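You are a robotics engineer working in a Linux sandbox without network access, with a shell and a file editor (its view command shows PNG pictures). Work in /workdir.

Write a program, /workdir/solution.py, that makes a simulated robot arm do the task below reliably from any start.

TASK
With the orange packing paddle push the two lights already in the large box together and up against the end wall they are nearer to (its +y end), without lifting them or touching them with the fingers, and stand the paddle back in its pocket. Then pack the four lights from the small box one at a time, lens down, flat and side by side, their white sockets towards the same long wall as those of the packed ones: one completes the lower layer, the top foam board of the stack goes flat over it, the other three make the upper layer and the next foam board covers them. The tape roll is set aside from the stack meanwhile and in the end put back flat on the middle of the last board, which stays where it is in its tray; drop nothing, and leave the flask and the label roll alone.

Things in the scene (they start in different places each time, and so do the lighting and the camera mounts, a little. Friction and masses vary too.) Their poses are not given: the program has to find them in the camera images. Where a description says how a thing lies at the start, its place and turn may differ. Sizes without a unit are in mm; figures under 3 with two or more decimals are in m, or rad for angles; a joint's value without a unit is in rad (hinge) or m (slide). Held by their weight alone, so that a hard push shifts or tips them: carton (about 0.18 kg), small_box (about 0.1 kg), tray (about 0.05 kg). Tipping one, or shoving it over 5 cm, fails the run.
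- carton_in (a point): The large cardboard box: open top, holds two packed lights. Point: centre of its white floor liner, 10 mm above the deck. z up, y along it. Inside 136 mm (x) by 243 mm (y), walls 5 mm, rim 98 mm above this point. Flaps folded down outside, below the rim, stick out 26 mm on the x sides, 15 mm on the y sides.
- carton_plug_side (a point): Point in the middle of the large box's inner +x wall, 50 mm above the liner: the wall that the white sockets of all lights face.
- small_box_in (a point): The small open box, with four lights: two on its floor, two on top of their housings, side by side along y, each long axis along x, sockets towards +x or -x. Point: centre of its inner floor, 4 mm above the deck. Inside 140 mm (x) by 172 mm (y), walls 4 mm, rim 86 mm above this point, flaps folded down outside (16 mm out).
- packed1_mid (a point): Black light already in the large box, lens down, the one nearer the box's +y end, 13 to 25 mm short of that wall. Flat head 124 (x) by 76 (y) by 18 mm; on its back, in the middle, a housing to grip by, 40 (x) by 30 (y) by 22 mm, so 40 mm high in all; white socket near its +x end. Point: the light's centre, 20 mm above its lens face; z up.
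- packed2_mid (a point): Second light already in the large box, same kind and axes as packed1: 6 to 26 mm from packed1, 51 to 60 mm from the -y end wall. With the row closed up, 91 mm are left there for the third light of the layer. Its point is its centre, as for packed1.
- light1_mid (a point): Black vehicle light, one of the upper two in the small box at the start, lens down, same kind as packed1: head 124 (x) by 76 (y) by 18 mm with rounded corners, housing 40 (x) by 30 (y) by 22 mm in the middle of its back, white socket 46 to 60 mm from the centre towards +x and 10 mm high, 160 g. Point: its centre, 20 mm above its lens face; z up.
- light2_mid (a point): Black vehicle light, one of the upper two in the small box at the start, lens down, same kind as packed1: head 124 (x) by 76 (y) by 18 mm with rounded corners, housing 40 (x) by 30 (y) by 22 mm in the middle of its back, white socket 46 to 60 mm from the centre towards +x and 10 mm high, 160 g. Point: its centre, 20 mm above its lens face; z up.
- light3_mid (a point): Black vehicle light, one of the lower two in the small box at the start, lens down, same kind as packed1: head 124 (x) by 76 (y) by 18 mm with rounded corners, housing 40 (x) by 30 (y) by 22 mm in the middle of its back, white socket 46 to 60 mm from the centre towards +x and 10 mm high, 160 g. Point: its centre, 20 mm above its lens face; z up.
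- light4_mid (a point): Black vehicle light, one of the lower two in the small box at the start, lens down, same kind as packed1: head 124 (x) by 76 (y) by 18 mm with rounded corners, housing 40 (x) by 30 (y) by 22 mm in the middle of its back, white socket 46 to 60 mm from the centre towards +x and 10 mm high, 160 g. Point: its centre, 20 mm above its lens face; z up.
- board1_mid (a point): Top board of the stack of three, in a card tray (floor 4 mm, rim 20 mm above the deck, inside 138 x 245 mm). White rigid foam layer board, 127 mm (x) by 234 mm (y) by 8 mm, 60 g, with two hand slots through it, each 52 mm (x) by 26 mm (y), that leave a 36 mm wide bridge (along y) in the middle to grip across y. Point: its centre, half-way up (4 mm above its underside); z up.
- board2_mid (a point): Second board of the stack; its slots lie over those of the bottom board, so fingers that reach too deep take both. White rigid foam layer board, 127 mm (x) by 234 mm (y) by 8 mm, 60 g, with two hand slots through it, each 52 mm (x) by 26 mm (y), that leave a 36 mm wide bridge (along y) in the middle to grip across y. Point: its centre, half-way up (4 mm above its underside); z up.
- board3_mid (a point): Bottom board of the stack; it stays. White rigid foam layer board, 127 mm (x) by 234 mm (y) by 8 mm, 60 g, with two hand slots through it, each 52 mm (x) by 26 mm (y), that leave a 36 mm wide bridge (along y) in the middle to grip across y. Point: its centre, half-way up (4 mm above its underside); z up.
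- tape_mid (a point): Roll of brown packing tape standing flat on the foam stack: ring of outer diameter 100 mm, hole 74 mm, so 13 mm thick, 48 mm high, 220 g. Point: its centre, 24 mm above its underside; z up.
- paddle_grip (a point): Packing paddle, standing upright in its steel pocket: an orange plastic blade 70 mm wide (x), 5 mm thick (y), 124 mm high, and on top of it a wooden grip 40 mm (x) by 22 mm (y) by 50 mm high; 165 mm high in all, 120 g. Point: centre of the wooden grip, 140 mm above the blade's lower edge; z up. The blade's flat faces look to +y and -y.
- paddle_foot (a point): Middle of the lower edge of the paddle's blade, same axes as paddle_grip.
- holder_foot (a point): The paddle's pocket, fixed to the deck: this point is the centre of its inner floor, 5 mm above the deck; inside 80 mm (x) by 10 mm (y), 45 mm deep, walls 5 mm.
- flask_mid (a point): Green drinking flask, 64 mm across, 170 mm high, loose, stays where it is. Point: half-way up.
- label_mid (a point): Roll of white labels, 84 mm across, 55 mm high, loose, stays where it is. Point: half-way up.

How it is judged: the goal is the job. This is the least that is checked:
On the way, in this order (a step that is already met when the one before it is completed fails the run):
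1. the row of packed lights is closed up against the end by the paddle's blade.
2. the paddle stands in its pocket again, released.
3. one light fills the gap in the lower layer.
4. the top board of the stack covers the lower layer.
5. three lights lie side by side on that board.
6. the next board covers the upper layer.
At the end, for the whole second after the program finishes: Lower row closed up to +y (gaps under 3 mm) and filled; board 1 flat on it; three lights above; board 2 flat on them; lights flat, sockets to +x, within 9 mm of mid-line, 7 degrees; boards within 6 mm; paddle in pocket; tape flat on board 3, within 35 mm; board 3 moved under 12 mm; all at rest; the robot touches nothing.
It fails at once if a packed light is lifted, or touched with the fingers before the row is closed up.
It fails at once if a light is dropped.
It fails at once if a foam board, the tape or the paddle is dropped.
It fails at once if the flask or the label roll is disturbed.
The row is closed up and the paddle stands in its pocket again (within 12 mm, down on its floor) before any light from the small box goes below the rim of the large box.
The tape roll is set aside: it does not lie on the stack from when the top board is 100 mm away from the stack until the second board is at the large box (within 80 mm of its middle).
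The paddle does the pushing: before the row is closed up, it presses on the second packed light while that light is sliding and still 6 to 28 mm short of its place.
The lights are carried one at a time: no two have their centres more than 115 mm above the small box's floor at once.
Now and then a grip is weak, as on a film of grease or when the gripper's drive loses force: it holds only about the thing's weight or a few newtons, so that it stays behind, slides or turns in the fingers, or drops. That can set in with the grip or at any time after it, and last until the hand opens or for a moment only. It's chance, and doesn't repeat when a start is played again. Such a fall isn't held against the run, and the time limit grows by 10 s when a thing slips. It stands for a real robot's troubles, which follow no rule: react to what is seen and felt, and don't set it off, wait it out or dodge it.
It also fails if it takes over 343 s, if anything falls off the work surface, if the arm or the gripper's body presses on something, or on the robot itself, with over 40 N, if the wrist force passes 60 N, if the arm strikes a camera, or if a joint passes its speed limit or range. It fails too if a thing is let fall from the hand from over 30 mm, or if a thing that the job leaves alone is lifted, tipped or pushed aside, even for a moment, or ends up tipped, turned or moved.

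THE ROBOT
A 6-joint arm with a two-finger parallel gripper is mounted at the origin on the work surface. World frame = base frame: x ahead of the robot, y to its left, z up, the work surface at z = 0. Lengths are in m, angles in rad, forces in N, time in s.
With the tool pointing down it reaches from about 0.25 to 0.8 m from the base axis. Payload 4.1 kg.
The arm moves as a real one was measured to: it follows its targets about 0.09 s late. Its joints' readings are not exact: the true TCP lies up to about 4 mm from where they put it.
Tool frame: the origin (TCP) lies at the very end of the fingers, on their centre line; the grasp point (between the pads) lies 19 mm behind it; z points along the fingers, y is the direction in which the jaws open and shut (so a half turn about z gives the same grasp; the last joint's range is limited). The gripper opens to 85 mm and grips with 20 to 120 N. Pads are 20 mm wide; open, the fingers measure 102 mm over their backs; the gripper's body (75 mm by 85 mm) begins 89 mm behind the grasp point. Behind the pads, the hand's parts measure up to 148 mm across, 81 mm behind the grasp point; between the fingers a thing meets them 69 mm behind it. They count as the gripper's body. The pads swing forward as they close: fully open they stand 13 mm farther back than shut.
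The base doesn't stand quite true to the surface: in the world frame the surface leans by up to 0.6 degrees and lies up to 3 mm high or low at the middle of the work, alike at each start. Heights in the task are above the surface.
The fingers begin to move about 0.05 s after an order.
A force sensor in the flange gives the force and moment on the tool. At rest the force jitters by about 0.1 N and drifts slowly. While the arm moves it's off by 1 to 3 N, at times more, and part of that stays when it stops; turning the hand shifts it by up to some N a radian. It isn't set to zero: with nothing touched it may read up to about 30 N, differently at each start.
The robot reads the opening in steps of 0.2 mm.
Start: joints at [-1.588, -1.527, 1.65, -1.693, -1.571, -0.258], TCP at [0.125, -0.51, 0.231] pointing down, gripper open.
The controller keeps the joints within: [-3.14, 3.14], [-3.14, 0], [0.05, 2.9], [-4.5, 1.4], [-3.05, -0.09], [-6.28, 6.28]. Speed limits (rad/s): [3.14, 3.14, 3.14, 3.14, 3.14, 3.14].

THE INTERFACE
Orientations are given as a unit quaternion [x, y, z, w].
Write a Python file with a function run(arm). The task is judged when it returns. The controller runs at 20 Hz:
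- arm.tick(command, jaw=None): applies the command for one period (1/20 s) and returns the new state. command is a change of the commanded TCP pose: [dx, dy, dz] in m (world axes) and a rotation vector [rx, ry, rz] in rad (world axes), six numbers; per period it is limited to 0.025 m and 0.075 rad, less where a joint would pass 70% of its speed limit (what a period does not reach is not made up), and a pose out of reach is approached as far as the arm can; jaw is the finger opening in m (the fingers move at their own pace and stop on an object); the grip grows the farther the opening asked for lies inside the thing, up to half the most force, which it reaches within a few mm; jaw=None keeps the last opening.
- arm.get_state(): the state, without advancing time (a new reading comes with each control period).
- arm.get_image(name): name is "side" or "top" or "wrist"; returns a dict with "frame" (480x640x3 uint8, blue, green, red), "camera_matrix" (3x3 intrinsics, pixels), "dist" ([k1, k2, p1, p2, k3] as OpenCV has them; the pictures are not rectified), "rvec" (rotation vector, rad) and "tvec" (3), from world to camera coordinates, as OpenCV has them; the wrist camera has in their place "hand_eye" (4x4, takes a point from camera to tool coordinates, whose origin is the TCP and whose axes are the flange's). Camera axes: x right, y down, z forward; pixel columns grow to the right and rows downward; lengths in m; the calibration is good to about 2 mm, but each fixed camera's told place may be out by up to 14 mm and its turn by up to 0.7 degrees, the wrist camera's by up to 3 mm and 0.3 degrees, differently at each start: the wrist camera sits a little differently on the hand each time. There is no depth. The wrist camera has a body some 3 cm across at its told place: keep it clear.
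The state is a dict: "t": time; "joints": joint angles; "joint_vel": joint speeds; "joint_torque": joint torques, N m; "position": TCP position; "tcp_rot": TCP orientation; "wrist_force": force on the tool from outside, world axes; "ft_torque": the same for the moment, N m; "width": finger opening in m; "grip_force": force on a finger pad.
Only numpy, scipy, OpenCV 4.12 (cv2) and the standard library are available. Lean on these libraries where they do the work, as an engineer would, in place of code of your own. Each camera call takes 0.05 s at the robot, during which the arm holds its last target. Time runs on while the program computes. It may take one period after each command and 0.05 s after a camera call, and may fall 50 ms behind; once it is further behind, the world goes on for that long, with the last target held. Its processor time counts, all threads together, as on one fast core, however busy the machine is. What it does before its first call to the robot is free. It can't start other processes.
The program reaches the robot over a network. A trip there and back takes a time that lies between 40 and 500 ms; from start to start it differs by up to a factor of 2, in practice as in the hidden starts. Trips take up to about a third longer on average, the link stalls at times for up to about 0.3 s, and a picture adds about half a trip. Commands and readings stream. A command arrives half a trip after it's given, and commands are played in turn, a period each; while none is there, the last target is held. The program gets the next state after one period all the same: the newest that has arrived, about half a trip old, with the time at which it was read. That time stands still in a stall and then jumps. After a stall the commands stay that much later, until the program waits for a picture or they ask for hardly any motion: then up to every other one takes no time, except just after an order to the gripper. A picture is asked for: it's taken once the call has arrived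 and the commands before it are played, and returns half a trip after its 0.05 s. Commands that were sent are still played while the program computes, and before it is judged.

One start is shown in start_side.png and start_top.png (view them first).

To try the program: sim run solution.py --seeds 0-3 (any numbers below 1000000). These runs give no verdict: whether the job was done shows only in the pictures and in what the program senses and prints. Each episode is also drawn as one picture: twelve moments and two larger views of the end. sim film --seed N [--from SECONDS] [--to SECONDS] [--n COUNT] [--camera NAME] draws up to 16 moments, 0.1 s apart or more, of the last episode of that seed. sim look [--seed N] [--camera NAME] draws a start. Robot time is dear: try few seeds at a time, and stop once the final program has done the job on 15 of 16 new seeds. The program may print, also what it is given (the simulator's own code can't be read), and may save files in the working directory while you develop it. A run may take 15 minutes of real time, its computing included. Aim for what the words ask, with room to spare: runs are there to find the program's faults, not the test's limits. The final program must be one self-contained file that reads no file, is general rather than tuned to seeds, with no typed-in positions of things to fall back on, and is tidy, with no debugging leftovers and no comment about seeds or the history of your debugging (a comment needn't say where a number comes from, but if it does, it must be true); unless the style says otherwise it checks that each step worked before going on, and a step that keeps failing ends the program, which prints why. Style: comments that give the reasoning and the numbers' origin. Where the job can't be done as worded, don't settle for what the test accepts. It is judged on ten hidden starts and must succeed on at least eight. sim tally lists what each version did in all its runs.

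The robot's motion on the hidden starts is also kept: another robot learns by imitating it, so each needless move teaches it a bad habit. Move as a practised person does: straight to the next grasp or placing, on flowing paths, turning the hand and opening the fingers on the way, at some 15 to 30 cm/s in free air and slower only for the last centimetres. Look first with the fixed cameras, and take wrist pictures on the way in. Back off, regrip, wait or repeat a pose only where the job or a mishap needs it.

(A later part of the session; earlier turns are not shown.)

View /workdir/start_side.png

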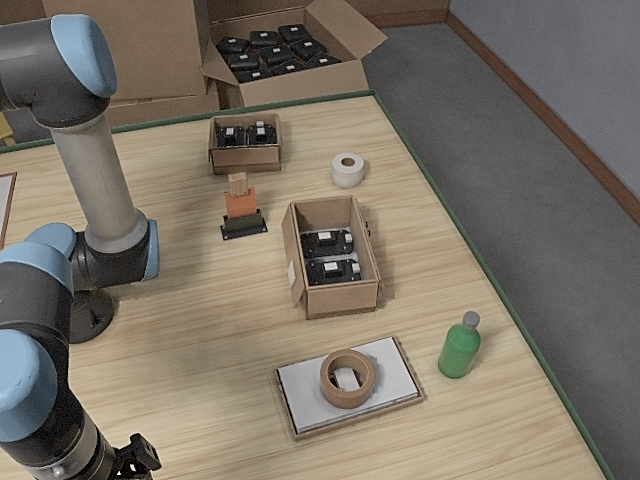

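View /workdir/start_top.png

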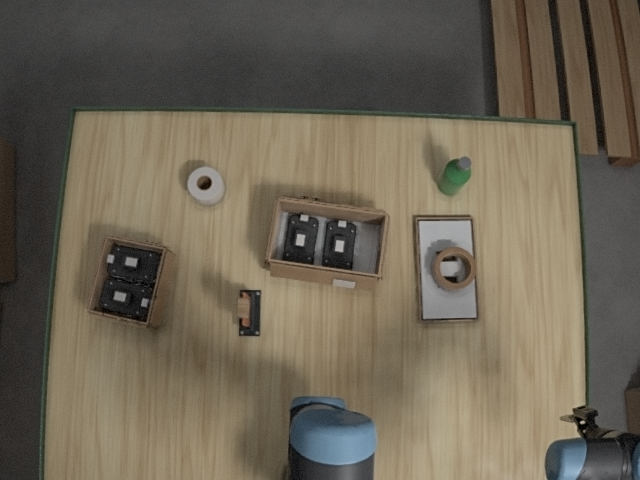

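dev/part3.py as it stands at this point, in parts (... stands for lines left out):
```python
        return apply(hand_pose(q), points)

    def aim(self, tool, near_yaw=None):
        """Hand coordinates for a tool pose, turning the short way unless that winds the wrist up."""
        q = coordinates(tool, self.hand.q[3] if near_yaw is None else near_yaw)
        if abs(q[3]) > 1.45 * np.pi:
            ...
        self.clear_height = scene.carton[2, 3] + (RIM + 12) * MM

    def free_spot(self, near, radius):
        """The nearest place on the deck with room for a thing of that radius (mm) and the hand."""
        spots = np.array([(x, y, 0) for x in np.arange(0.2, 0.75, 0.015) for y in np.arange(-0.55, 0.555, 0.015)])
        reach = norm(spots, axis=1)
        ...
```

```bash
cd /workdir; cat > solution.py <<'E'
"""Closes up the row with the paddle, then packs four lights and two foam boards.

The top camera gives the rough layout. On the way in to each grasp and placing the wrist
camera fits edge models of the things, which locates them to about 1 mm relative to the
fingers. The gripper's readings show when a load slips; it is then measured again in the
hand, gripped afresh, or looked for where it fell.
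"""
import cv2
import numpy as np
from numpy.linalg import inv, norm
from scipy.interpolate import BSpline
from scipy.spatial.transform import Rotation

cv2.setNumThreads(1)
MM = 1e-3
DEG = np.pi / 180


class Failure(Exception):
    """The job cannot go on."""


class Mishap(Exception):
    """A step went wrong in a way that another try may put right."""


class Slip(Mishap):
    """The grip has changed."""


class Bump(Mishap):
    """The hand or its load has met something."""


# ---------------------------------------------------------------------------------------
# Poses are 4x4 matrices in metres. A thing's origin is the middle of its underside (of the
# inner floor for the boxes and the pocket), with the axes of the task description.

def pose(x=0.0, y=0.0, z=0.0, yaw=0.0):
    c, s = np.cos(yaw), np.sin(yaw)
    return np.array([[c, -s, 0, x], [s, c, 0, y], [0, 0, 1, z], [0, 0, 0, 1.0]])


def shift(x=0.0, y=0.0, z=0.0):
    """A translation given in mm."""
    return pose(x * MM, y * MM, z * MM)


def rigid(position, rotvec):
    T = np.eye(4)
    T[:3, :3] = cv2.Rodrigues(np.array(rotvec, float))[0]
    T[:3, 3] = position
    return T


def apply(T, points):
    return np.asarray(points, float) @ T[:3, :3].T + T[:3, 3]


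def wrap(angle, period=2 * np.pi):
    return (angle + period / 2) % period - period / 2


def yaw_of(T):
    return np.arctan2(T[1, 0], T[0, 0])


def tilt_of(T):
    """The angle of the z axis from the vertical, in degrees."""
    return np.arccos(min(1.0, abs(T[2, 2]))) / DEG


def level(T):
    return pose(*T[:3, 3], yaw_of(T))


def at_height(T, z):
    return pose(z=z - T[2, 3]) @ T


def offset(reference, T):
    """Where T lies in the reference's axes, in mm."""
    return (inv(reference) @ T)[:3, 3] / MM


def angle_between(A, B):
    return norm(cv2.Rodrigues(A[:3, :3].T @ B[:3, :3])[0]) / DEG


def corners(xs, ys, zs):
    """All combinations of coordinates given in mm, as points."""
    return np.array([(x, y, z) for x in xs for y in ys for z in zs], float) * MM


def best(options):
    """Of (thing, score) pairs the one with the highest score."""
    return max(options, key=lambda option: option[1])


# ---------------------------------------------------------------------------------------
# Edge models. A row holds a point on an edge, the edge's direction, the direction into the
# face, the picture channel that shows the edge, whether the face is the higher (+1) or lower
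# (-1) side in that channel or may be either (0), and the range of viewpoints for which the
# row counts. Sizes are given in mm.

GREY, WARM, RED = range(3)
ANY_VIEW = (-99, 99)


def line(a, b, inward, channel, sign, step):
    a, b = np.array(a, float), np.array(b, float)
    n = max(2, round(norm(b - a) / step))
    points = a + np.outer((np.arange(n) + 0.5) / n, b - a)
    return np.c_[points * MM, np.tile([*(b - a) / norm(b - a), *inward, channel, sign, *ANY_VIEW], (n, 1))]


def rectangle(size, z, channel, sign, step, centre=(0, 0), corner=2):
    (hx, hy), (cx, cy) = np.divide(size, 2), centre
    sides = []
    for s in (-1, 1):
        x, y = cx + s * hx, cy + s * hy
        sides += [line((x, cy - hy + corner, z), (x, cy + hy - corner, z), (-s, 0, 0), channel, sign, step),
                  line((cx - hx + corner, y, z), (cx + hx - corner, y, z), (0, -s, 0), channel, sign, step)]
    return np.vstack(sides)


def circle(diameter, z, channel, sign, n, centre=(0, 0)):
    a = np.arange(n) * 2 * np.pi / n
    out = np.c_[np.cos(a), np.sin(a), np.zeros(n)]
    return np.c_[(out * diameter / 2 + [*centre, z]) * MM, np.cross([0, 0, 1], out), -out,
                 np.tile([channel, sign, *ANY_VIEW], (n, 1))]


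def block_edges(low, high, eye, step):
    """Those edges of a block that border a face turned towards the eye."""
    bounds, edges = np.array([low, high], float), []
    for along, (i, j) in enumerate(((1, 2), (0, 2), (0, 1))):
        for m, n in ((0, 0), (0, 1), (1, 0), (1, 1)):
            ends, outward = bounds.copy(), np.zeros(3)
            ends[:, i], ends[:, j], outward[i], outward[j] = bounds[m, i], bounds[n, j], 2 * m - 1, 2 * n - 1
            if np.any(outward * (eye - ends[0]) > 0):
                ends[:, along] += (1, -1)
                face = j if outward[i] * (eye[i] - ends[0, i]) > outward[j] * (eye[j] - ends[0, j]) else i
                edges.append(line(*ends, -outward * np.eye(3)[face], GREY, 0, min(step, np.ptp(ends[:, along]) / 4)))
    return np.vstack(edges)


def seen_from(side, model, margin=0.0):
    """Edges that count only when the camera is on the face's side of them (+1) or beyond
    them (-1), by more than the margin, a share of the camera's height."""
    return np.c_[model[:, :11], np.tile([margin, 99] if side > 0 else [-99, -margin], (len(model), 1))]


def moved_model(model, T):
    return np.c_[apply(T, model[:, :3]), model[:, 3:6] @ T[:3, :3].T, model[:, 6:9] @ T[:3, :3].T, model[:, 9:]]


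def signed(model, contrast):
    sign = np.float32(model[:, 10:11])
    return np.where(sign == 0, np.abs(contrast), sign * contrast)


def four(x, y):
    return [(x, y), (x, -y), (-x, y), (-x, -y)]


# The light's label, screws and socket width, the pocket's plate and bolts and the outline of
# the pads are not in the task description: they were measured in wrist pictures.
LABEL = shift(-4, 0, 40.3)
LIGHT = np.vstack([moved_model(rectangle((26.3, 18.3), 0, GREY, 1, 2.5), LABEL),
                   rectangle((14, 18.2), 28, GREY, 1, 2.5, (53, 0)),
                   *[circle(4, 20.8, GREY, 1, 8, c) for c in four(40, 26)]])
# Next to the rim lies a darker inner wall or, seen from outside, the contents in any shade.
CARTON = np.vstack([seen_from(1, rectangle((136, 243), 98, GREY, -1, 7), 0.03),
                    seen_from(-1, rectangle((136, 243), 98, GREY, 0, 7)),
                    rectangle((146, 253), 98, GREY, 1, 14)])
# Colour is too blurred to measure by, but tells the rim from the flaps' edges beside it.
CARTON_IN_COLOUR = np.vstack([CARTON, seen_from(1, rectangle((136, 243), 0, WARM, -1, 10)),
                              seen_from(-1, rectangle((136, 243), 98, WARM, -1, 7))])
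# Where a board's side is in sight, it and the boards below blend into the white top.
SLOTS = np.vstack([rectangle((52, 26), 8, GREY, -1, 5, (0, y)) for y in (-31, 31)])
BOARD = np.vstack([seen_from(1, rectangle((127.2, 234.2), 8, GREY, 1, 6, corner=4), 0.15), SLOTS])
TAPE = np.vstack([seen_from(1, circle(100, 48, RED, 1, 48)), seen_from(-1, circle(100, 0, RED, 1, 48)),
                  circle(74, 48, GREY, 0, 48)])
ROLL = circle(84, 55, WARM, -1, 36)
POCKET = np.vstack([seen_from(1, rectangle((110, 50), -2.5, GREY, -1, 3)),
                    seen_from(-1, rectangle((110, 50), -5, GREY, -1, 3)),
                    *[circle(8, -1, GREY, 1, 8, c) for c in four(47, 17.5)]])


def pad_recess(width):
    """How far the fingertips stand behind the TCP at an opening, both in mm. The pads swing
    on an arc, level with the TCP when shut and 13 mm back when fully open."""
    return 57.2 - np.sqrt(57.5 ** 2 - (width / 2 - 5.7) ** 2)


def pads_model(width):
    tip, edges = -pad_recess(width), []
    for s in (-1, 1):
        inner, outer = s * (width / 2 + 0.15), s * (width / 2 + 6.85)
        edges += [line((9.7, inner + s, tip), (9.7, outer - s, tip), (-1, 0, 0), GREY, -1, 0.7),
                  line((9.7, outer, tip - 1), (9.7, outer, tip - 17), (0, -s, 0), GREY, -1, 1.5),
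                  line((8.5, inner, tip), (-8.5, inner, tip), (0, s, 0), GREY, -1, 1.5),
                  line((-9.7, inner, tip - 1), (-9.7, inner, tip - 33), (0, s, 0), GREY, -1, 2)]
    return np.vstack(edges)


def hand_blocks(width):
    """Blocks around the links, the pads and the fingers' backs, in tool axes."""
    half, tip = width / 2, -pad_recess(width)
    blocks = [corners((-20, 20), (-75, 75), (tip - 86, -135))]
    for s in (-1, 1):
        blocks += [corners((-11, 11), (s * (half - 1), s * (half + 9)), (tip + 1, tip - 86)),
                   corners((-8, 8), (s * half, s * (half + 18)), (tip - 30, tip - 86))]
    return blocks


def hand_points(width):
    """Points on the outside of the fingers, links, body, wrist and camera, in tool axes."""
    def across(half):
        return np.linspace(-half, half, 5)

    return np.vstack([corners((-10, 10), across(width / 2 + 8), (0, -20)),
                      corners((-10, 10), across(width / 2 + 16), (-40, -62)),
                      corners((-20, 20), across(width / 2 + 32), (-85,)),
                      corners((-38, 0, 38), across(74), (-115,)), corners((-50, 50), across(50), (-190, -290)),
                      corners((64, 94), (0, 30), (-172,))])


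# ---------------------------------------------------------------------------------------
# Pictures

GAMMA = 2.2
# Sigmas of the fits, in mm and degrees along and about the thing's own axes.
ON_DECK = (5, 5, 0.1, 0.1, 0.1, 5)          # the height is taken as known
FIRST_SIGHT = (5, 5, 3, 0.4, 0.4, 3)
SEEN_BEFORE = (3, 3, 0.3, 0.1, 0.1, 1)
FREE = (3, 3, 3, 4, 4, 3)


class View:
    """One picture and the pose of the camera that took it."""

    def __init__(self, shot, camera):
        self.frame, self.camera = shot["frame"], camera
        self.K, self.dist = np.array(shot["camera_matrix"], float), np.array(shot["dist"], float)
        b, g, r = cv2.split(self.frame.astype(np.float32))
        grey = 0.114 * b + 0.587 * g + 0.299 * r
        # Colour is divided by brightness, so that shade and glints hardly change it. The
        # factors give the three channels edges of like strength.
        self.maps = np.stack([grey, 200 * (r - b) / (grey + 30), 400 * (r - g) / (grey + 30)])
        self.clear = np.zeros(grey.shape, np.uint8)
        self.clear[4:-4, 4:-4] = 1

    def project(self, points):
        """OpenCV's lens model, without the derivatives that make cv2.projectPoints slow."""
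        local = apply(inv(self.camera), points)
        # Far outside the picture the polynomial would fold points back in.
        x, y = (np.clip(local[..., k] / np.maximum(local[..., 2], 0.01), -1, 1) for k in (0, 1))
        (k1, k2, p1, p2, k3), r2 = self.dist, x * x + y * y
        gain = 1 + r2 * (k1 + r2 * (k2 + r2 * k3)) + 2 * (p1 * y + p2 * x)
        return np.stack([x * gain + p2 * r2, y * gain + p1 * r2], axis=-1) * np.diag(self.K)[:2] + self.K[:2, 2]

    def scale(self, points):
        """Pixels per metre at those points."""
        return self.K[0, 0] / norm(np.mean(points, axis=0) - self.camera[:3, 3])

    def slide(self, T, z):
        """T moved along the line of sight to the height z."""
        eye = self.camera[:3, 3]
        return pose(*eye + (T[:3, 3] - eye) * (z - eye[2]) / (T[2, 3] - eye[2]), yaw_of(T))

    def outline(self, points):
        mask = np.zeros_like(self.clear)
        cv2.fillConvexPoly(mask, cv2.convexHull(self.project(points).round().astype(np.int32)), 1)
        return mask

    def block(self, points):
        """Marks what a convex body hides."""
        self.clear[self.outline(points) > 0] = 0

    def visible(self, model, T, mask=None):
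        mask = self.clear if mask is None else self.clear & mask
        uv = np.float32(self.project(apply(T, model[:, :3])))
        in_sight = cv2.remap(mask, uv[None], None, cv2.INTER_NEAREST)[0] > 0
        to_camera = (inv(T) @ self.camera)[:3, 3] - model[:, :3]
        side = np.sum(to_camera * model[:, 6:9], axis=1) / np.maximum(np.abs(to_camera[:, 2]), 0.02)
        return model[in_sight & (side > model[:, 11]) & (side <= model[:, 12])]

    def plan(self, T, size, cell):
        """The three channels and the mask of what is in clear sight, resampled on the xy plane
        of T, and the map from cells to the world. Sizes in mm."""
        w, h, cell = round(size[0] / cell), round(size[1] / cell), cell * MM
        to_world = T[:, [0, 1, 3]] @ [[cell, 0, -cell * (w - 1) / 2], [0, cell, -cell * (h - 1) / 2], [0, 0, 1]]
        H = (inv(self.camera) @ to_world)[:3]
        uv = cv2.initUndistortRectifyMap(self.K, self.dist, inv(H), np.eye(3), (w, h), cv2.CV_32FC2)[0]
        return [cv2.remap(m, uv, None, cv2.INTER_LINEAR) for m in (*self.maps, self.clear)], to_world[:3]

    def edges(self, model, T):
        """Pixel places of the model's points and unit normals that point into the faces."""
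        points, turn = apply(T, model[:, :3]), T[:3, :3].T * MM
        uv, along, inward = self.project([points, points + model[:, 3:6] @ turn, points + model[:, 6:9] @ turn])
        normal = (along - uv)[:, ::-1] * [1, -1]
        normal *= np.where(np.sum(normal * (inward - uv), axis=1, keepdims=True) < 0, -1, 1)
        return uv, normal / (norm(normal, axis=1, keepdims=True) + 1e-9)

    def blurred(self, pixels):
        return np.stack([cv2.GaussianBlur(m, (0, 0), pixels) for m in self.maps])

    def read(self, model, uv, maps):
        """Each row of uv read in the channel of its model point."""
        height, width = self.clear.shape
        u, v = np.float32(uv[..., 0]), np.float32(np.clip(uv[..., 1], 0, height - 1) + model[:, 9:10] * height)
        return cv2.remap(maps.reshape(-1, width), u, v, cv2.INTER_LINEAR, borderMode=cv2.BORDER_REPLICATE)

    def support(self, model, uv, across, maps):
        """How well the picture bears out each edge point, from -1 to 1."""
        contrast = self.read(model, uv + across, maps) - self.read(model, uv - across, maps)
        return np.tanh(signed(model, contrast) / 15)

    def search(self, model, T, reach, turn=0, ends=(0,)):
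        """The best match on a grid of places within reach (mm) of T and of turns about its
        z axis, up to turn (degrees) either side of each of the ends."""
        def spread(limit, step):
            return np.arange(-np.ceil(limit / step), np.ceil(limit / step) + 1) * step

        if len(model) < 12:
            return T
        points = apply(T, model[:, :3])
        pitch = max(reach * MM / 10, 1.2 / self.scale(points))
        blur = 0.6 * pitch * self.scale(points)
        maps = self.blurred(blur)
        grid = np.array([(x, y) for x in spread(reach * MM, pitch) for y in spread(reach * MM, pitch)])
        slope = np.stack([self.project(points + T[:3, k] * MM) - self.project(points) for k in (0, 1)], 1) / MM
        moves, matches = np.float32(grid @ slope), []
        for yaw in np.add.outer(ends, spread(turn * DEG, 2 * pitch / norm(model[:, :2], axis=1).max())).flat:
            uv, normal = np.float32(self.edges(model, T @ pose(yaw=yaw)))[:, :, None]
            score = self.support(model, uv + moves, 1.3 * blur * normal, maps).mean(axis=0)
            matches.append((T @ pose(*grid[score.argmax()], 0, yaw), score.max()))
        return best(matches)[0]

    def hunt(self, model, T, pivot, spread, blurs, count=2500):
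        """Searches all six freedoms for a thing that has slipped or fallen: random poses within
        the spread (mm and degrees, along and about the pivot's axes) around T, of which the
        best are varied ever less while the picture is blurred (mm) ever less. Returns the
        best few that differ."""
        rng, spread = np.random.default_rng(0), np.array(spread, float)
        model = moved_model(model[::1 + len(model) // 110], inv(pivot) @ T)
        scale, radius = self.scale([pivot[:3, 3]]), norm(model[:, :3], axis=1).mean() / MM
        unit = np.r_[np.ones(3), np.full(3, 1 / (radius * DEG))]      # what moves the edges by about 1 mm
        trials = rng.uniform(-spread, spread, (3 * count, 6))
        for blur in blurs:
            R = pivot[:3, :3] @ Rotation.from_euler("ZYX", trials[:, :2:-1] * DEG).as_matrix()
            t = apply(pivot, trials[:, :3] * MM)
            uv, ahead = (self.project((p @ R.transpose(0, 2, 1) + t[:, None]).transpose(1, 0, 2))
                         for p in (model[:, :3], model[:, :3] + model[:, 6:9] * MM))
            across = (ahead - uv) * (1.3 * blur * MM * scale / (norm(ahead - uv, axis=2, keepdims=True) + 1e-6))
            in_sight = cv2.remap(self.clear, np.float32(uv), None, cv2.INTER_NEAREST)
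            score = (self.support(model, uv, across, self.blurred(0.7 * blur * MM * scale)) * in_sight).mean(axis=0)
            order = np.argsort(-score)[:count // 4]
            kept = order[:1]
            for k in order:
                if len(kept) < 30 and norm((trials[kept] - trials[k]) / unit, axis=1).min() > 1.5 * blur:
                    kept = np.append(kept, k)
            parents = trials[kept]
            noise = rng.normal(size=(count, 6)) * rng.uniform(0.2, 1.5, (count, 1)) * blur * unit
            trials = np.vstack([parents, np.clip(parents[np.arange(count) % len(kept)] + noise, -spread, spread)])
        return [pivot @ rigid(p[:3] * MM, Rotation.from_euler("ZYX", p[:2:-1] * DEG).as_rotvec()) @ inv(pivot) @ T
                for p in parents[:5]]

    def measure(self, model, T, reach):
        """For each model point the strongest nearby edge: place, normal, strength, distance."""
        uv, normal = self.edges(model, T)
        steps = np.arange(-reach - 1, reach + 1.1, 0.5)
        profile = self.read(model, uv[:, None] + steps[:, None] * normal[:, None], self.maps)
        # The lens blurs light, not pixel values: with the gamma left in, bright faces would
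        # measure about a pixel too wide.
        top = np.abs(profile).max(axis=1, keepdims=True) + 1
        profile = np.where(model[:, 9:10] == GREY, top / GAMMA * np.abs(profile / top) ** GAMMA, profile)
        slope = signed(model, cv2.GaussianBlur(profile[:, 2:] - profile[:, :-2], (7, 1), 1.3))
        before, here, after, steps = slope[:, :-2], slope[:, 1:-1], slope[:, 2:], steps[2:-2]
        peaks = np.maximum(here, 0) * (here >= before) * (here >= after)
        rows, k = np.arange(len(model)), np.argmax(np.sqrt(peaks) * np.exp(-0.5 * (steps / reach) ** 2), axis=1)
        a, b, c = before[rows, k], here[rows, k], after[rows, k]
        distance = steps[k] + 0.25 * np.clip((a - c) / np.minimum(a - 2 * b + c, -1e-6), -1, 1)
        return uv + distance[:, None] * normal, normal, peaks[rows, k], distance

    def fit(self, model, T, sigma, reaches=(3, 2, 2), pivot=None):
        """The pose that puts the model on the picture's edges, and the share of its points
        that then lie on one. sigma says how far T may be out, in its own axes or the pivot's:
        what the picture does not show stays as it was."""
        if len(model) < 12:
            return T, 0.0
        pivot, sigma = T if pivot is None else pivot, np.multiply(sigma, [MM] * 3 + [DEG] * 3)
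        from_pivot, d = inv(pivot) @ T, np.zeros(6)
        blur = np.where(model[:, 9] == GREY, 1.0, 2.0)

        def moved(by):
            return pivot @ rigid(*np.split(by * sigma, 2)) @ from_pivot

        for reach in reaches:
            found, normal, strength, _ = self.measure(model, moved(d), reach)
            uv = self.project([apply(moved(d + e), model[:, :3]) for e in np.vstack([np.zeros(6), 0.01 * np.eye(6)])])
            error = np.sum((uv - found) * normal, axis=2) * np.clip(strength / 6, 0, 1) / blur
            jacobian, change = (error[1:] - error[0]).T / 0.01, np.zeros(6)
            for _ in range(5):
                # Cauchy weights drop stray edges. Neighbouring points share their errors, so
                # each counts as good to 0.7 px only.
                trust = 1 / np.hypot(1, (error[0] + jacobian @ change) * 3 / reach) / 0.7
                change = -np.linalg.lstsq(np.vstack([trust[:, None] * jacobian, np.eye(6)]),
                                          np.r_[trust * error[0], d], rcond=None)[0]
            d = d + change
        _, _, strength, distance = self.measure(model, moved(d), 3)
        return moved(d), np.mean((strength > 2.5 / blur) & (np.abs(distance) < blur))

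    def locate(self, model, T, sigma, reach, turn=0, mask=None):
        """A search around T, then a fit."""
        T = self.search(self.visible(model, T, mask), T, reach, turn)
        return self.fit(self.visible(model, T, mask), T, sigma)


def disc(n):
    return cv2.getStructuringElement(cv2.MORPH_ELLIPSE, (n, n))


def blobs(mask, to_world):
    """The regions of a plan's mask, largest first: pose with x along the long side, and
    length and width in mm."""
    cell, found = norm(to_world[:, 0]) / MM, []
    for contour in cv2.findContours(mask.astype(np.uint8), cv2.RETR_CCOMP, cv2.CHAIN_APPROX_SIMPLE)[0]:
        if cv2.contourArea(contour, oriented=True) < -4:            # holes run the other way
            centre, (a, b), angle = cv2.minAreaRect(contour)
            angle = angle * DEG + (np.pi / 2 if b > a else 0)
            axis = to_world[:2, :2] @ [np.cos(angle), np.sin(angle)]
            T = pose(*to_world @ [*centre, 1], np.arctan2(axis[1], axis[0]))
            found.append((T, (max(a, b) + 1) * cell, (min(a, b) + 1) * cell))
    return sorted(found, key=lambda blob: -blob[1] * blob[2])


def find_labels(view, centre, size, slack=0):
    """Small white patches the size of a light's label, give or take slack mm, in the plane of centre."""
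    (grey, warm, _, clear), to_world = view.plan(centre, size, 2)
    raised = cv2.morphologyEx(grey, cv2.MORPH_TOPHAT, np.ones((17, 17), np.uint8))
    white = (raised > 25) & (raised > 0.6 * cv2.dilate(raised, np.ones((9, 9), np.uint8))) & (warm < 30)
    white = cv2.morphologyEx(white & clear, cv2.MORPH_OPEN, np.ones((4, 4), np.uint8))
    return [T for T, length, width in blobs(white, to_world)
            if abs(length - 28) < 8 + slack and abs(width - 19.5) < 6.5 + slack]


def find_lights(view, centre, size, sigma):
    """Level lights at about the height of centre, within an area of that size, best first."""
    lights = []
    for label in find_labels(view, centre @ LABEL, size):
        # A label's outline gives its direction but roughly, and not which end has the socket.
        guess = view.search(moved_model(LIGHT, inv(LABEL)), label, 2, 15, (0, np.pi)) @ inv(LABEL)
        lights.append(view.fit(view.visible(LIGHT, guess), guess, sigma))
    return [T for T, quality in sorted(lights, key=lambda light: -light[1]) if quality > 0.7]


# ---------------------------------------------------------------------------------------
# The things that are carried

FLIP = np.diag([1.0, -1.0, -1.0, 1.0])      # the tool pointing down
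HALF_TURN = pose(yaw=np.pi)


class Grasp:
    """The tool's pose in the thing's axes; the thing's width there, the opening on the way in
    and the squeeze that gives 20 to 30 N (measured), in mm; and a cost if it is a makeshift."""

    def __init__(self, tool, width, opening, light_squeeze, cost=0.0):
        self.tool, self.width, self.opening, self.light_squeeze, self.cost = tool, width, opening, light_squeeze, cost


def pitched(point, yaw, pitch, depth):
    """The tool turned about its jaw axis through a point, with the TCP depth mm beyond it."""
    return point @ pose(yaw=yaw) @ FLIP @ rigid([0, 0, 0], [0, pitch * DEG, 0]) @ shift(z=depth)


class Kind:
    """What is known about one kind of thing."""
    name, size, model = None, None, None
    good_fit = 0.6          # the share of edge points that a true fit reaches

    def block(self):
        """Its hull, a little enlarged."""
        x, y, z = np.add(self.size, (5, 5, 0))
        return corners((-x / 2, x / 2), (-y / 2, y / 2), (0, z))

    def points(self):
        x, y = (np.linspace(-side / 2, side / 2, 2 + side // 25) for side in self.size[:2])
        return corners(x, y, (0,))

    def edges(self, view, T):
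        return view.visible(self.model, T)

    def refine(self, view, T):
        for _ in range(2):
            T, quality = view.fit(self.edges(view, T), T, FREE)
        return T, quality


class Light(Kind):
    name, size, model, good_fit = "light", (124, 76, 40), LIGHT, 0.7

    def grasps(self, askew):
        # Across the housing's 40 mm, so that the hand is narrow towards the boxes' end walls.
        return [Grasp(pitched(shift(z=32), yaw * DEG, pitch, 9 - abs(pitch) / 8), 40, 58 if askew else 54, 1.9, abs(pitch))
                for yaw in (90, -90) for pitch in ((0, 12, -12, 24, -24, 36, -36) if askew else (0,))]

    def find_near(self, view, T):
        found = find_lights(view, T, (90, 80), FIRST_SIGHT)
        return found[0] if found else None

    def find_fallen(self, view, centre):
        for label in find_labels(view, at_height(centre, 70 * MM), (420, 420), 6):
            # The label lies somewhere on its line of sight: make that the pivot's z axis.
            sight = (view.camera - label)[:3, 3] / norm((view.camera - label)[:3, 3])
            pivot = rigid(label[:3, 3] + 20 * MM * sight, np.cross([0, 0, 1], sight)) @ pose(yaw=yaw_of(label))
            for end in (np.eye(4), HALF_TURN):
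                T = pose(*pivot[:3, 3], yaw_of(label)) @ end @ inv(LABEL)
                yield from view.hunt(LIGHT, T, pivot, (3, 3, 70, 45, 45, 20), (3, 2, 1.3, 1), 1000)[:3]


class Board(Kind):
    name, size, model = "board", (127, 234, 8), BOARD

    def grasps(self, askew):
        # On the bridge the fingertips stand 1 mm behind the TCP: they reach 5 mm into the 8 mm.
        return [Grasp(pitched(shift(z=2), yaw, 0, 0), 36, 54, 2.4) for yaw in (0, np.pi)]

    def find_near(self, view, T):
        T, quality = view.locate(BOARD, T, FIRST_SIGHT, 10, 3)
        return T if quality > self.good_fit else None

    def find_fallen(self, view, centre):
        model = np.vstack([rectangle((127, 234), 8, GREY, 1, 16), rectangle((127, 234), 8, WARM, -1, 20), SLOTS[::2]])
        for z in (25, 85):
            T = at_height(centre, z * MM)
            yield from view.hunt(model, T, T, (110, 110, 35, 30, 30, 90), (14, 10, 7, 5, 3, 2, 1.3))


class Tape(Kind):
    name, size, model, good_fit = "tape", (100, 100, 48), TAPE, 0.55

    def block(self):
        return np.vstack([circle(105, z, GREY, 0, 16)[:, :3] for z in (0, 48)])

    def points(self):
        return circle(100, 0, GREY, 0, 12)[:, :3]

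    def grasps(self, askew):
        # The roll is wider than the hand opens, so its wall is pinched, anywhere around.
        return [Grasp(pitched(pose(yaw=around * DEG) @ shift(0, 43.5, 20), yaw, 0, 0), 14, 38, 3.6)
                for around in range(0, 360, 15) for yaw in (0, np.pi)]

    def find_near(self, view, T):
        T, quality = view.locate(TAPE, view.search(view.visible(TAPE, T), T, 20), SEEN_BEFORE, 4)
        return T if quality > self.good_fit else None

    def find_fallen(self, view, centre):
        model = np.vstack([circle(100, 48, RED, 1, 36), circle(74, 48, GREY, 0, 24), circle(74, 48, RED, 0, 24)])
        T = at_height(centre, 15 * MM)
        return view.hunt(model, T, T @ shift(z=48), (130, 130, 22, 20, 20, 0), (10, 7, 5, 3, 2, 1.3))


class Paddle(Kind):
    name, size, good_fit = "paddle", (70, 22, 165), 0.5
    BLADE, GRIP = ((-35, -2.5, 0), (35, 2.5, 124)), ((-20, -11, 115), (20, 11, 165))

    def points(self):
        return np.vstack([corners((-35, 0, 35), (0,), (0, 40, 80, 120)), corners((-20, 20), (-11, 11), (165,))])

    def edges(self, view, T):
        eye = offset(T, view.camera)
        beside_grip = 1 - cv2.dilate(view.outline(apply(T, corners(*zip(*self.GRIP)))), disc(5))
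        return np.vstack([view.visible(block_edges(*self.BLADE, eye, 6), T, beside_grip),
                          view.visible(block_edges(*self.GRIP, eye, 6), T)])

    def grasps(self, askew):
        # The pads lie on the grip's broad faces, which bear the push. A paddle that has fallen
        # over is taken at a slant, so that the hand need not lie flat to stand it up again.
        usual = [Grasp(pitched(shift(z=140), yaw, 0, 28), 22, 62 if askew else 48, 1.25) for yaw in (0, np.pi)]
        return usual + [Grasp(pitched(shift(z=140), yaw * DEG, pitch, depth), width, width + 30, 1.5, 40 - depth)
                        for yaw, width in ((0, 22), (180, 22), (90, 40), (-90, 40))
                        for pitch in (-60, -45, -25, 25, 45, 60) for depth in (14, 2) if askew]

    def find_near(self, view, T):
        T, quality = self.refine(view, T)
        return T if quality > self.good_fit else None

    def find_fallen(self, view, centre):
        # A paddle lying on a broad face, outlined by its colour; y along it from the blade's middle.
        lying = rigid([0, -62 * MM, 0], [-np.pi / 2, 0, 0])
        outline = np.vstack([rectangle((70, 120), 0, RED, 1, 8, (0, -2)), rectangle((40, 50), 11, GREY, 0, 8, (0, 78))])
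        (_, _, red, clear), to_world = view.plan(at_height(centre, 30 * MM), (500, 500), 3)
        for blade, _, _ in blobs(cv2.morphologyEx((red > 95) & clear, cv2.MORPH_OPEN, disc(5)), to_world)[:2]:
            for yaw in (np.pi / 2, -np.pi / 2):
                T = view.slide(blade, 50 * MM) @ pose(yaw=yaw)
                for found in view.hunt(outline, T, T, (35, 35, 50, 65, 40, 60), (8, 5, 3, 2, 1.3)):
                    yield found @ lying


A_LIGHT, A_BOARD, A_TAPE, A_PADDLE = Light(), Board(), Tape(), Paddle()


# ---------------------------------------------------------------------------------------
# The scene

# The part of the deck ahead of the base that the arm can reach.
DECK, DECK_SIZE = pose(0.53, 0), (700, 1300)


def deck_colours(top):
    """A plan of the deck in cells of 2.5 mm: what is white (bright and, unlike wood and
    cardboard, not warm in colour), and how much redder than the wood each cell is."""
    (grey, warm, red, clear), to_world = top.plan(DECK @ shift(z=28), DECK_SIZE, 2.5)
    white = (cv2.blur(warm, (3, 3)) < 0.55 * np.median(warm)) & (grey > 0.6 * np.median(grey)) & clear
    return white, (red - np.median(red)) * clear, to_world


class Scene:
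    """Where everything is: from the top camera at first, then from the wrist camera."""

    def __init__(self, top):
        # Each thing found is blocked out of the picture, so that it cannot pass for the next.
        self.find_boxes(top)
        top.block(apply(self.carton, corners((-105, 105), (-142, 142), (0, 98))))
        top.block(apply(self.small_box, corners((-85, 85), (-100, 100), (0, 86))))
        self.find_stack(top)
        top.block(apply(self.stack, corners((-73, 73), (-127, 127), (0, 24))))
        top.block(apply(self.tape, A_TAPE.block()))
        self.find_bystanders(top)
        top.block(apply(self.flask, corners((-45, 45), (-45, 45), (0, 170))))
        top.block(apply(self.roll, corners((-50, 50), (-50, 50), (0, 55))))
        self.find_pocket(top)

    def find_boxes(self, top):
        # The lights in sight stand at 10 mm (carton) or 44 mm (small box): search in between.
        lights = find_lights(top, DECK @ shift(z=27), DECK_SIZE, ON_DECK)[:4]
        if len(lights) < 4:
            raise Failure("the top camera does not show four lights")
        lights.sort(key=lambda T, first=lights[0]: norm(offset(first, T)))
        pairs = []
        for pair in (lights[:2], lights[2:]):
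            pair.sort(key=lambda T, first=pair[0]: -offset(first, T)[1])
            # Beyond the second light the carton shows its white liner, the small box cardboard.
            apart = offset(*pair)[1]
            (_, warm, _, _), _ = top.plan(pair[0] @ shift(10, apart + 65 * np.sign(apart), -15), (80, 24), 3)
            pairs.append((np.median(warm), pair))
        (_, packed), (_, upper) = sorted(pairs, key=lambda pair: pair[0])
        self.packed = [top.slide(T, 10 * MM) for T in packed]
        # The first packed light is 19 +- 6 mm short of the end wall.
        self.carton, _ = top.locate(CARTON_IN_COLOUR, self.packed[0] @ shift(y=-64.5), ON_DECK, 7, 4)
        a, b = (top.slide(T, 44 * MM) for T in upper)
        self.small_box = pose(*(a[:2, 3] + b[:2, 3]) / 2, 4 * MM, yaw_of(a))
        self.loose = [a, b, a @ shift(z=-40), b @ shift(z=-40)]

    def find_stack(self, top):
        white, _, to_world = deck_colours(top)
        # The tape can cut the board's white face in two: the second mask joins it again.
        options = [(T, -abs(length - 234) - abs(width - 127))
                   for mask in (white, cv2.morphologyEx(white, cv2.MORPH_CLOSE, disc(13)))
                   for T, length, width in blobs(mask, to_world)]
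        if not options or best(options)[1] < -40:
            raise Failure("the top camera does not show the stack of boards")
        board, _ = top.fit(BOARD, best(options)[0] @ pose(z=-8 * MM, yaw=np.pi / 2), ON_DECK)
        self.stack = level(board) @ shift(z=-16)            # its bottom board
        self.tape = top.search(top.visible(TAPE, board), self.stack @ shift(z=24), 50)

    def find_bystanders(self, top):
        white, red, to_world = deck_colours(top)
        # Opening removes the deck's thin green border.
        green = blobs(cv2.morphologyEx((red < -60).astype(np.uint8), cv2.MORPH_OPEN, disc(11)), to_world)
        rolls = [top.locate(ROLL, at_height(top.slide(T, 55 * MM), 0), ON_DECK, 20)
                 for T, length, width in blobs(white, to_world) if width > 55 and length < 120]
        if not green or not rolls:
            raise Failure("the top camera does not show the flask and the label roll")
        self.flask = at_height(top.slide(green[0][0], 90 * MM), 0)
        self.roll, _ = best(rolls)

    def find_pocket(self, top):
        # The pocket is where the paddle's orange and the dark steel lie together.
        (grey, _, red, clear), to_world = top.plan(DECK @ shift(z=5), DECK_SIZE, 2.5)
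        dark = np.maximum(0.65 * np.median(grey) - grey, 0) * clear
        orange = np.maximum(red - np.median(red) - 15, 0) * clear
        both = cv2.GaussianBlur(orange, (0, 0), 7) * cv2.GaussianBlur(dark, (0, 0), 7)
        near = pose(*to_world @ [*cv2.minMaxLoc(both)[3], 1])
        self.pocket, quality = top.locate(POCKET, top.search(top.visible(POCKET, near), near, 40, 90), ON_DECK, 8, 9)
        if quality < 0.4:
            raise Failure("the top camera does not show the paddle's pocket")

    def correct(self, error):
        """Moves everything by the top camera's error, once the wrist camera has shown it."""
        move = pose(*error[:2])
        for name in ("carton", "small_box", "stack", "tape", "flask", "roll"):
            setattr(self, name, move @ getattr(self, name))
        self.packed, self.loose = [move @ T for T in self.packed], [move @ T for T in self.loose]

    def deck_height(self, point):
        """The deck leans a little: take its height from the nearest thing measured on it."""
        feet = [self.carton @ shift(z=-10), self.pocket @ shift(z=-5), self.stack @ shift(z=-4)]
        return min(feet, key=lambda T: norm(T[:2, 3] - point[:2]))[2, 3]

    def clearance(self, points, skip=(), hollow=False):
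        """For each point the room to the nearest obstacle, sideways or upwards, in mm. The
        boxes count as solid unless hollow is set."""
        # Pose, half sizes with the flaps, rounding, height, and inner half sizes. The flask
        # and the label roll are known from the top camera only, hence 10 mm larger.
        obstacles = {"carton": (self.carton, (99, 142), 0, 98, (68, 121.5)),
                     "small box": (self.small_box, (90, 106), 0, 88, (70, 86)),
                     "stack": (self.stack, (73, 127), 0, 24, None), "tape": (self.tape, (0, 0), 50, 48, None),
                     "pocket": (self.pocket, (55, 25), 0, 45, None), "paddle": (self.pocket, (40, 22), 0, 165, None),
                     "flask": (self.flask, (0, 0), 42, 175, None), "roll": (self.roll, (0, 0), 52, 60, None)}
        room = np.full(len(points), np.inf)
        for name, (T, half, radius, height, inner) in obstacles.items():
            if name not in skip:
                local = apply(inv(level(T)), points) / MM
                out = np.abs(local[:, :2]) - half
                beside = norm(np.maximum(out, 0), axis=1) + np.minimum(out.max(axis=1), 0) - radius
                if hollow and inner:
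                    beside = np.maximum(beside, (inner - np.abs(local[:, :2])).min(axis=1))
                room = np.minimum(room, np.maximum(beside, local[:, 2] - height))
        return room

    def free_spot(self, near, radius, skip=()):
        """The nearest place on the deck with room for a thing of that radius (mm) and the hand."""
        spots = corners(range(200, 751, 15), range(-540, 541, 15), (0,))
        reach = norm(spots, axis=1)
        # Low things need to be clear of the thing and the fingers, tall ones of the whole hand.
        bad = ((self.clearance(spots, skip) < radius + 35) | (reach < 0.35) | (reach > 0.7)
               | np.any([norm(spots[:, :2] - T[:2, 3], axis=1) < 0.18 for T in (self.flask, self.pocket)], axis=0))
        spot = spots[np.argmin(norm(spots[:, :2] - near[:2, 3], axis=1) + 10 * bad)]
        return pose(*spot[:2], self.deck_height(spot), yaw_of(near))


# ---------------------------------------------------------------------------------------
# Motion. The hand's coordinates are x, y, z, the yaw (not wrapped) and two of tilt.

PERIOD = 0.05
FREE_SPEED, NEAR_SPEED, TOUCH_SPEED = 0.28, 0.16, 0.025
ACCELERATION = 0.8
# A turn counts as travel at this radius. That gives 1.1 rad/s at most, which with the base's
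# turn on top keeps the last joint under the 2.2 rad/s at which the controller cuts commands.
TURN_RADIUS = 0.25
FULL_SQUEEZE = 10       # mm; the links give by up to 6 mm before the full 60 N is reached


def hand_pose(q):
    return rigid(q[:3], [*q[4:], 0]) @ pose(yaw=q[3]) @ FLIP


def coordinates(T, near_yaw):
    axis = np.cross([0, 0, -1], T[:3, 2])
    tilt = axis / max(norm(axis), 1e-9) * np.arctan2(norm(axis), -T[2, 2])
    yaw = yaw_of(rigid([0, 0, 0], -tilt) @ T)
    return np.array([*T[:3, 3], near_yaw + wrap(yaw - near_yaw), *tilt[:2]])


def with_z(q, z):
    return np.r_[q[:2], z, q[3:]]


def drawn_back(q, distance):
    """The hand moved back along its own axis by a distance in mm."""
    return np.r_[apply(hand_pose(q), [0, 0, -distance * MM]), q[3:]]


def curve(*controls):
    """A smooth path from the first control point to the last, cutting the corners between."""
    n = len(controls)
    degree = min(2, n - 1)
    knots = np.r_[np.zeros(degree), np.linspace(0, 1, n - degree + 1), np.ones(degree)]
    return BSpline(knots, np.array(controls), degree)(np.linspace(0, 1, 30 * (n - 1)))


def schedule(path, speed, take_off, landing):
    """The path's points, one per period, within the limits of speed and acceleration. Near
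    its ends the speed is TOUCH_SPEED plus the distance times take_off or landing (1/s)."""
    def resample(at, known, values):
        return np.array([np.interp(at, known, column) for column in values.T]).T

    d = np.diff(path, axis=0)
    along = np.r_[0, np.cumsum(np.maximum(norm(d[:, :3], axis=1), TURN_RADIUS * norm(d[:, 3:], axis=1)) + 1e-9)]
    s = np.linspace(0, along[-1], max(5, int(along[-1] / (1.5 * MM))))
    path, ds = resample(s, along, path), s[1]
    bend = norm(np.diff(path * ([1] * 3 + [TURN_RADIUS] * 3), 2, axis=0), axis=1) / ds ** 2
    v = np.r_[0, np.minimum(speed, np.sqrt(ACCELERATION / (bend + 1e-6))), 0]
    v = np.minimum(v, TOUCH_SPEED + np.minimum(take_off * s, landing * s[::-1]))
    gain = 2 * ACCELERATION * s
    v2 = np.minimum.accumulate(v ** 2 - gain) + gain
    v = np.sqrt(np.maximum(np.minimum.accumulate((v2 + gain)[::-1])[::-1] - gain, 0))
    t = np.r_[0, np.cumsum(2 * ds / (v[1:] + v[:-1] + 1e-9))]
    n = max(1, int(np.ceil(t[-1] / PERIOD)))
    points = resample(np.arange(n + 3) * t[-1] / n, t, path)
    return (points[:-2] + points[1:-1] + points[2:]) / 3 if n < 2 else (
        np.vstack([points[:1], points[:-3]]) + points[:-2] + points[1:-1]) / 3


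class Hand:
    """The arm and gripper, the commanded pose, and the wrist camera."""

    def __init__(self, arm):
        self.arm, self.state = arm, arm.get_state()
        self.q = coordinates(self.measured(), 0)
        self.jaw = self.width()
        self.hold = None            # opening and grip force while a load is watched
        self.mount = np.eye(4)      # correction of the camera's told place

    def measured(self):
        return rigid(self.state["position"], Rotation.from_quat(self.state["tcp_rot"]).as_rotvec())

    def pose(self):
        return hand_pose(self.q)

    def width(self):
        return self.state["width"] / MM

    def grip_force(self):
        return self.state["grip_force"]

    def is_empty(self):
        return self.grip_force() < 1.5 and self.width() < self.jaw + 0.5

    def watch(self):
        self.hold = (self.width(), self.grip_force())

    def has_slipped(self):
        """On a sound grip the opening does not change and the force by under 1 N. Both change
        when the load slides towards the fingertips, because the links then give more."""
        return self.hold is not None and (abs(self.width() - self.hold[0]) > 0.3 or abs(self.grip_force() - self.hold[1]) > 2.5)

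    def step(self, q):
        turn = Rotation.from_matrix(hand_pose(q)[:3, :3] @ self.pose()[:3, :3].T).as_rotvec()
        self.state = self.arm.tick(np.r_[q[:3] - self.q[:3], turn], self.jaw * MM)
        self.q = np.array(q)

    def wait(self, periods):
        for _ in range(periods):
            self.step(self.q)

    def halt(self, velocity, hard):
        """Brakes. Readings come late, so a hard stop goes back to just before the last one."""
        if hard:
            back = coordinates(self.measured(), self.q[3]) - velocity / max(norm(velocity[:3]), MM) * 3 * MM
            steps = int(max(norm((back - self.q)[:3]) / 0.02, norm((back - self.q)[3:]) / 0.05))
            path = np.linspace(self.q, back, steps + 2)[1:]
        else:
            path = self.q + np.outer(np.cumsum([0.8, 0.6, 0.4, 0.2]), velocity)
        for q in path:
            self.step(q)

    def follow(self, path, speed=FREE_SPEED, take_off=100, landing=100, on_the_way=None):
        """Runs along a path, calling on_the_way with each point. It stops at a slip or a bump."""
        usual = np.array(self.state["wrist_force"])
        for q in schedule(np.vstack([self.q, path]), speed, take_off, landing):
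            if on_the_way:
                on_the_way(q)
            velocity = q - self.q
            self.step(q)
            # The sensor's offset wanders as the hand turns, so only quick changes count.
            surprise = self.state["wrist_force"] - usual
            usual += 0.2 * surprise
            if norm(surprise) > 13:
                self.halt(velocity, hard=True)
                raise Bump("the hand met something")
            if self.has_slipped():
                self.halt(velocity, hard=velocity[2] < -norm(velocity[:2]))
                raise Slip("the grip changed")

    def move_jaw(self, opening):
        """Orders an opening in mm and waits until the fingers have reached it or come to rest."""
        before, last, self.jaw = self.width(), self.state, opening
        for _ in range(40):
            self.wait(1)
            if self.state["t"] > last["t"] + 0.03:
                at_rest = abs(self.state["width"] - last["width"]) < 0.3 * MM and abs(self.width() - before) > 1
                if at_rest or abs(self.width() - opening) < 0.5:
                    return
                last = self.state

    def picture(self, settle=2):
        """A wrist picture. The arm follows 0.09 s late, so it needs a moment to settle first."""
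        self.wait(settle)
        shot = self.arm.get_image("wrist")
        self.state = self.arm.get_state()
        tool = self.measured()
        if norm(tool[:3, 3] - self.q[:3]) > 5 * MM:         # the controller has cut a command short
            self.q = coordinates(tool, self.q[3])
        view = View(shot, tool @ self.mount @ np.array(shot["hand_eye"]))
        for block in hand_blocks(self.width()):
            view.block(apply(tool, block))
        return view

    def calibrate(self):
        """The camera's told place is up to 3 mm out; the pads in its picture show by how much."""
        shot = self.arm.get_image("wrist")
        view, model = View(shot, np.array(shot["hand_eye"])), pads_model(self.width())
        seen, quality = view.fit(model, view.search(model, np.eye(4), 5), (2, 2, 2, 0.15, 0.15, 0.15), pivot=view.camera)
        if quality < 0.5:
            raise Failure("the wrist camera does not show the pads")
        self.mount = inv(seen)


# ---------------------------------------------------------------------------------------
# Picking, carrying and placing, with the checks and the remedies

TRIES = 5
DROP = 1                # mm; a load is let go this far above its place, as the arm is stiff


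class Handler:
    def __init__(self, arm):
        self.hand = Hand(arm)
        shot = arm.get_image("top")
        self.hand.calibrate()
        self.scene = Scene(View(shot, inv(rigid(np.ravel(shot["tvec"]), np.ravel(shot["rvec"])))))
        self.kind = None            # what is being handled
        self.grasp = None           # set while it is in the hand
        self.in_hand = None         # its pose in tool axes
        self.rest = None            # where it last stood
        self.way_out = None         # the first move away from there, if not straight up

    # -- paths

    def body(self, q):
        points = hand_points(self.hand.jaw)
        if self.grasp:
            points = np.vstack([points, apply(self.in_hand, self.kind.points())])
        return apply(hand_pose(q), points)

    def room(self, qs, hollow=False):
        skip = (self.kind.name,) if self.grasp else ()
        return self.scene.clearance(np.vstack([self.body(q) for q in qs]), skip, hollow).min()

    def above(self, q, least, gap):
        """q raised by at least least, and until everything is gap away (both mm)."""
        raised = (with_z(q, q[2] + rise * MM) for rise in range(least, 260, 4))
        return next((q for q in raised if self.room([q]) >= gap), with_z(q, q[2] + 0.26))

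    def aim(self, tool):
        """Hand coordinates for a tool pose, turning the short way unless that winds the wrist up."""
        q = coordinates(tool, self.hand.q[3])
        q[3] -= 2 * np.pi * np.sign(q[3]) * (abs(q[3]) > 1.45 * np.pi)
        return q

    def turn_cost(self, q):
        """Degrees of turning, and a little for leaving the middle of the wrist's range."""
        return (abs(q[3] - self.hand.q[3]) + 0.3 * abs(q[3])) / DEG

    def aim_load(self, T):
        return self.aim(T @ inv(self.in_hand))

    def load_pose(self):
        return self.hand.pose() @ self.in_hand

    def arc(self, goal):
        """Up until clear, then in one arc to the goal, no higher than the things on the way demand."""
        start = self.hand.q
        out = start if self.way_out is None else self.way_out
        leave = self.above(out, 0 if self.rest is None else 14 if self.grasp else 24, 7)
        distance, options = max(norm((goal - leave)[:2]), MM), []
        for rise, cut in [(rise, cut) for rise in range(0, 200, 15) for cut in (0.16, 0.07)]:
            height = max(leave[2] + min(25 * MM, distance / 3), goal[2] + min(5 * MM, distance / 20)) + rise * MM
            a, b, share = with_z(leave, height), with_z(goal, height), min(cut / distance, 0.45)
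            path = curve(leave, a, a + share * (b - a), b - share * (b - a), b, goal)
            room = self.room(path[16:-8:5])
            options.append((path, min(room, 14) - 0.03 * rise))
            if room > 14:
                break
        self.way_out = None
        return np.vstack([curve(start, out, leave), best(options)[0]])

    def way_down(self, start, entry, *rest):
        """From start to the entry, arriving there in line with what follows, and on to the end."""
        back = entry - rest[0]
        lead = entry + back / max(norm(back[:3]), MM) * max(start[2] - entry[2], 0) / 2
        return np.vstack([curve(start, lead, entry), curve(entry, *rest)])

    # -- with an empty hand

    def choose_grasp(self, T, target=None):
        """The grasp that has room at T and at the target, with the least turn and tilt."""
        askew, options = tilt_of(T) > 0, []
        for grasp in self.kind.grasps(askew):
            q, points = self.aim(T @ grasp.tool), hand_points(grasp.opening)
            places = [T] if target is None else [T, target]
            room = min(self.scene.clearance(apply(P @ grasp.tool, points), (self.kind.name, "stack"), True).min() for P in places)
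            over_deck = (apply(T @ grasp.tool, points)[:, 2].min() - self.scene.deck_height(q)) / MM
            cost = (grasp.cost + 0.2 * self.turn_cost(q) + 40 * norm((q - self.hand.q)[:2])
                    + max(tilt_of(P @ grasp.tool) for P in places) * 1.5 + 1000 * ((T @ grasp.tool)[2, 2] > 0)
                    + 0.5 * max(20 - room, 0) + 10 * max(3 - room, 0) + 30 * max(1 - over_deck, 0))
            options.append((grasp, -cost))
        return best(options)[0]

    def approach(self, T, grasp):
        """Moves above the thing, opening the fingers on the way, and takes a picture."""
        hand = self.hand
        path = self.arc(self.above(drawn_back(self.aim(T @ grasp.tool), 45), 25, 25))
        clear = path[60, 2]

        def open_fingers(q):
            if q[2] >= clear - MM:
                hand.jaw = grasp.opening

        hand.follow(path, on_the_way=open_fingers)
        self.rest = None
        if abs(hand.width() - grasp.opening) > 1:
            hand.move_jaw(grasp.opening)
        return hand.picture()

    def pick(self, T, grasp):
        hand, q = self.hand, self.aim(T @ grasp.tool)
        # The hand is in line with the thing before the fingertips pass its top.
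        top = (self.kind.size[2] - grasp.tool[2, 3] / MM)
        hand.follow(self.way_down(hand.q, drawn_back(q, np.clip(top + 8, 25, 62)), q), NEAR_SPEED, landing=4)
        self.rest = T
        self.close(T, grasp)

    def close(self, T, grasp):
        hand = self.hand
        for _ in range(TRIES):
            hand.move_jaw(grasp.width - FULL_SQUEEZE)
            if not -8 < hand.width() - grasp.width < 2:
                raise Mishap(f"the fingers closed to {hand.width():.0f} mm, not on the {self.kind.name}")
            hand.wait(1)
            if hand.grip_force() > 35:
                self.grasp, self.in_hand = grasp, inv(hand.pose()) @ T
                return hand.watch()
            print(f"the grip on the {self.kind.name} is weak: gripping again")
            hand.move_jaw(grasp.width + 6)
        raise Failure("the gripper does not grip")

    # -- with a load

    def inspect(self):
        """Takes a picture and measures the load in the hand. It can slide along the pads and
        turn about the jaw axis, little else."""
        hand, kind = self.hand, self.kind
        view = hand.picture()
        if hand.is_empty():
            raise Mishap(f"the {kind.name} fell out of the fingers")
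        felt, tool = hand.has_slipped(), hand.measured()
        expected, sigma = tool @ self.in_hand, (3, 0.7, 3, 0.7, 4, 0.7)
        fits = [view.fit(kind.edges(view, expected), expected, sigma, pivot=tool)]
        if felt or fits[0][1] < kind.good_fit + 0.1:
            reach = -apply(self.in_hand, kind.block())[:, 2].min() / MM / 2
            for T in view.hunt(kind.edges(view, expected), expected @ inv(tool @ self.in_hand) @ tool @ shift(z=reach) @ self.in_hand,
                               tool, (12, 0, reach + 4, 0, 35, 0), (3, 2, 1.3, 0.8), 800):
                fits.append(view.fit(kind.edges(view, T), T, sigma, pivot=tool))
        seen, quality = best(fits)
        moved, turned = norm(offset(expected, seen)), angle_between(expected, seen)
        # Small differences are more likely errors of the fit than movement.
        if quality > kind.good_fit and (moved > 2.5 or turned > 3 or felt):
            print(f"the {kind.name} has moved {moved:.0f} mm and turned {turned:.0f} degrees in the fingers")
            self.in_hand = inv(tool) @ seen
        hand.watch()
        view.block(apply(tool @ self.in_hand, kind.block()))
        return view

    def lower(self, path, landing=2.5):
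        """Follows a path down to a place. For the last 20 mm the grip is eased, so that a load
        that lands early slides in the fingers before the force gets large."""
        hand = self.hand

        def ease(q):
            if hand.hold is not None and norm((q - path[-1])[:3]) < 20 * MM:
                hand.hold, hand.jaw = None, self.grasp.width - self.grasp.light_squeeze
            if hand.hold is None and hand.is_empty():
                hand.jaw = self.grasp.opening

        hand.follow(path, FREE_SPEED if len(path) > 200 else NEAR_SPEED, 8, landing, ease)

    def release(self, margin=9):
        """Lets go and returns a picture of the thing where it was left."""
        hand = self.hand
        self.rest, width = self.load_pose(), self.grasp.width
        hand.hold = self.grasp = None
        hand.move_jaw(width + margin)
        self.way_out = drawn_back(hand.q, 25) if tilt_of(hand.pose()) > 5 else None
        return hand.picture(0)

    def regrip(self):
        """Stands the load back where it was lifted from and takes a fresh grip. The fingers
        open only a little, so that it cannot fall over."""
        hand, grasp = self.hand, self.grasp
        print(f"the {self.kind.name} slipped on lifting: setting it back to grip again")
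        q = self.aim_load(self.rest @ shift(z=DROP))
        if hand.q[2] > q[2] + MM:
            self.lower(curve(hand.q, with_z(q, hand.q[2]), with_z(q, hand.q[2] - (hand.q[2] - q[2]) / 4), q))
        T = self.load_pose() @ shift(z=-DROP)
        hand.hold = self.grasp = None
        hand.move_jaw(grasp.width + 5)
        hand.follow([self.aim(T @ grasp.tool)], NEAR_SPEED, landing=2.5)
        self.close(T, grasp)

    def carry(self, goal):
        """Takes the load to goal(), a pose of the load, and returns a picture taken there."""
        for _ in range(2 * TRIES):
            try:
                self.hand.follow(self.arc(self.aim_load(goal())), take_off=8)
            except Slip:
                self.after_slip()
            else:
                self.rest = None
                return self.inspect()
        raise Failure(f"the {self.kind.name} keeps slipping")

    def after_slip(self):
        self.inspect()
        if self.rest is not None and norm(offset(self.rest, self.load_pose())[:2]) < 15 and tilt_of(self.rest) < 3:
            self.regrip()
        else:
            self.rest = None

    def put(self, hover, route, look=None, landing=2.5):
        """Carries the load to the pose hover(), has look() update the scene from the picture
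        there, and lowers it along the poses of route(), the first of which is the entry."""
        hand, view = self.hand, self.carry(hover)
        for _ in range(TRIES):
            if look:
                look(view)
            qs = [self.aim_load(T) for T in route()]
            if self.room([with_z(qs[-1], qs[-1][2] + 0.05), qs[-1]][1:], hollow=True) < -1e9:
                raise Mishap("no room")
            qs = [q for q in qs[:-1] if q[2] < hand.q[2]] + qs[-1:]
            try:
                return self.lower(self.way_down(hand.q, *qs) if len(qs) > 1 else curve(hand.q, *qs), landing)
            except Slip:
                view = self.inspect()
            except Bump:
                print(f"the {self.kind.name} met something on the way down: lifting it to look again")
                self.tighten()
                view = self.carry(hover)
        raise Failure(f"the {self.kind.name} does not go into its place")

    def tighten(self):
        self.hand.jaw = self.grasp.width - FULL_SQUEEZE
        self.hand.picture(5)
        self.hand.watch()
E
python3 - <<'E'
E
```

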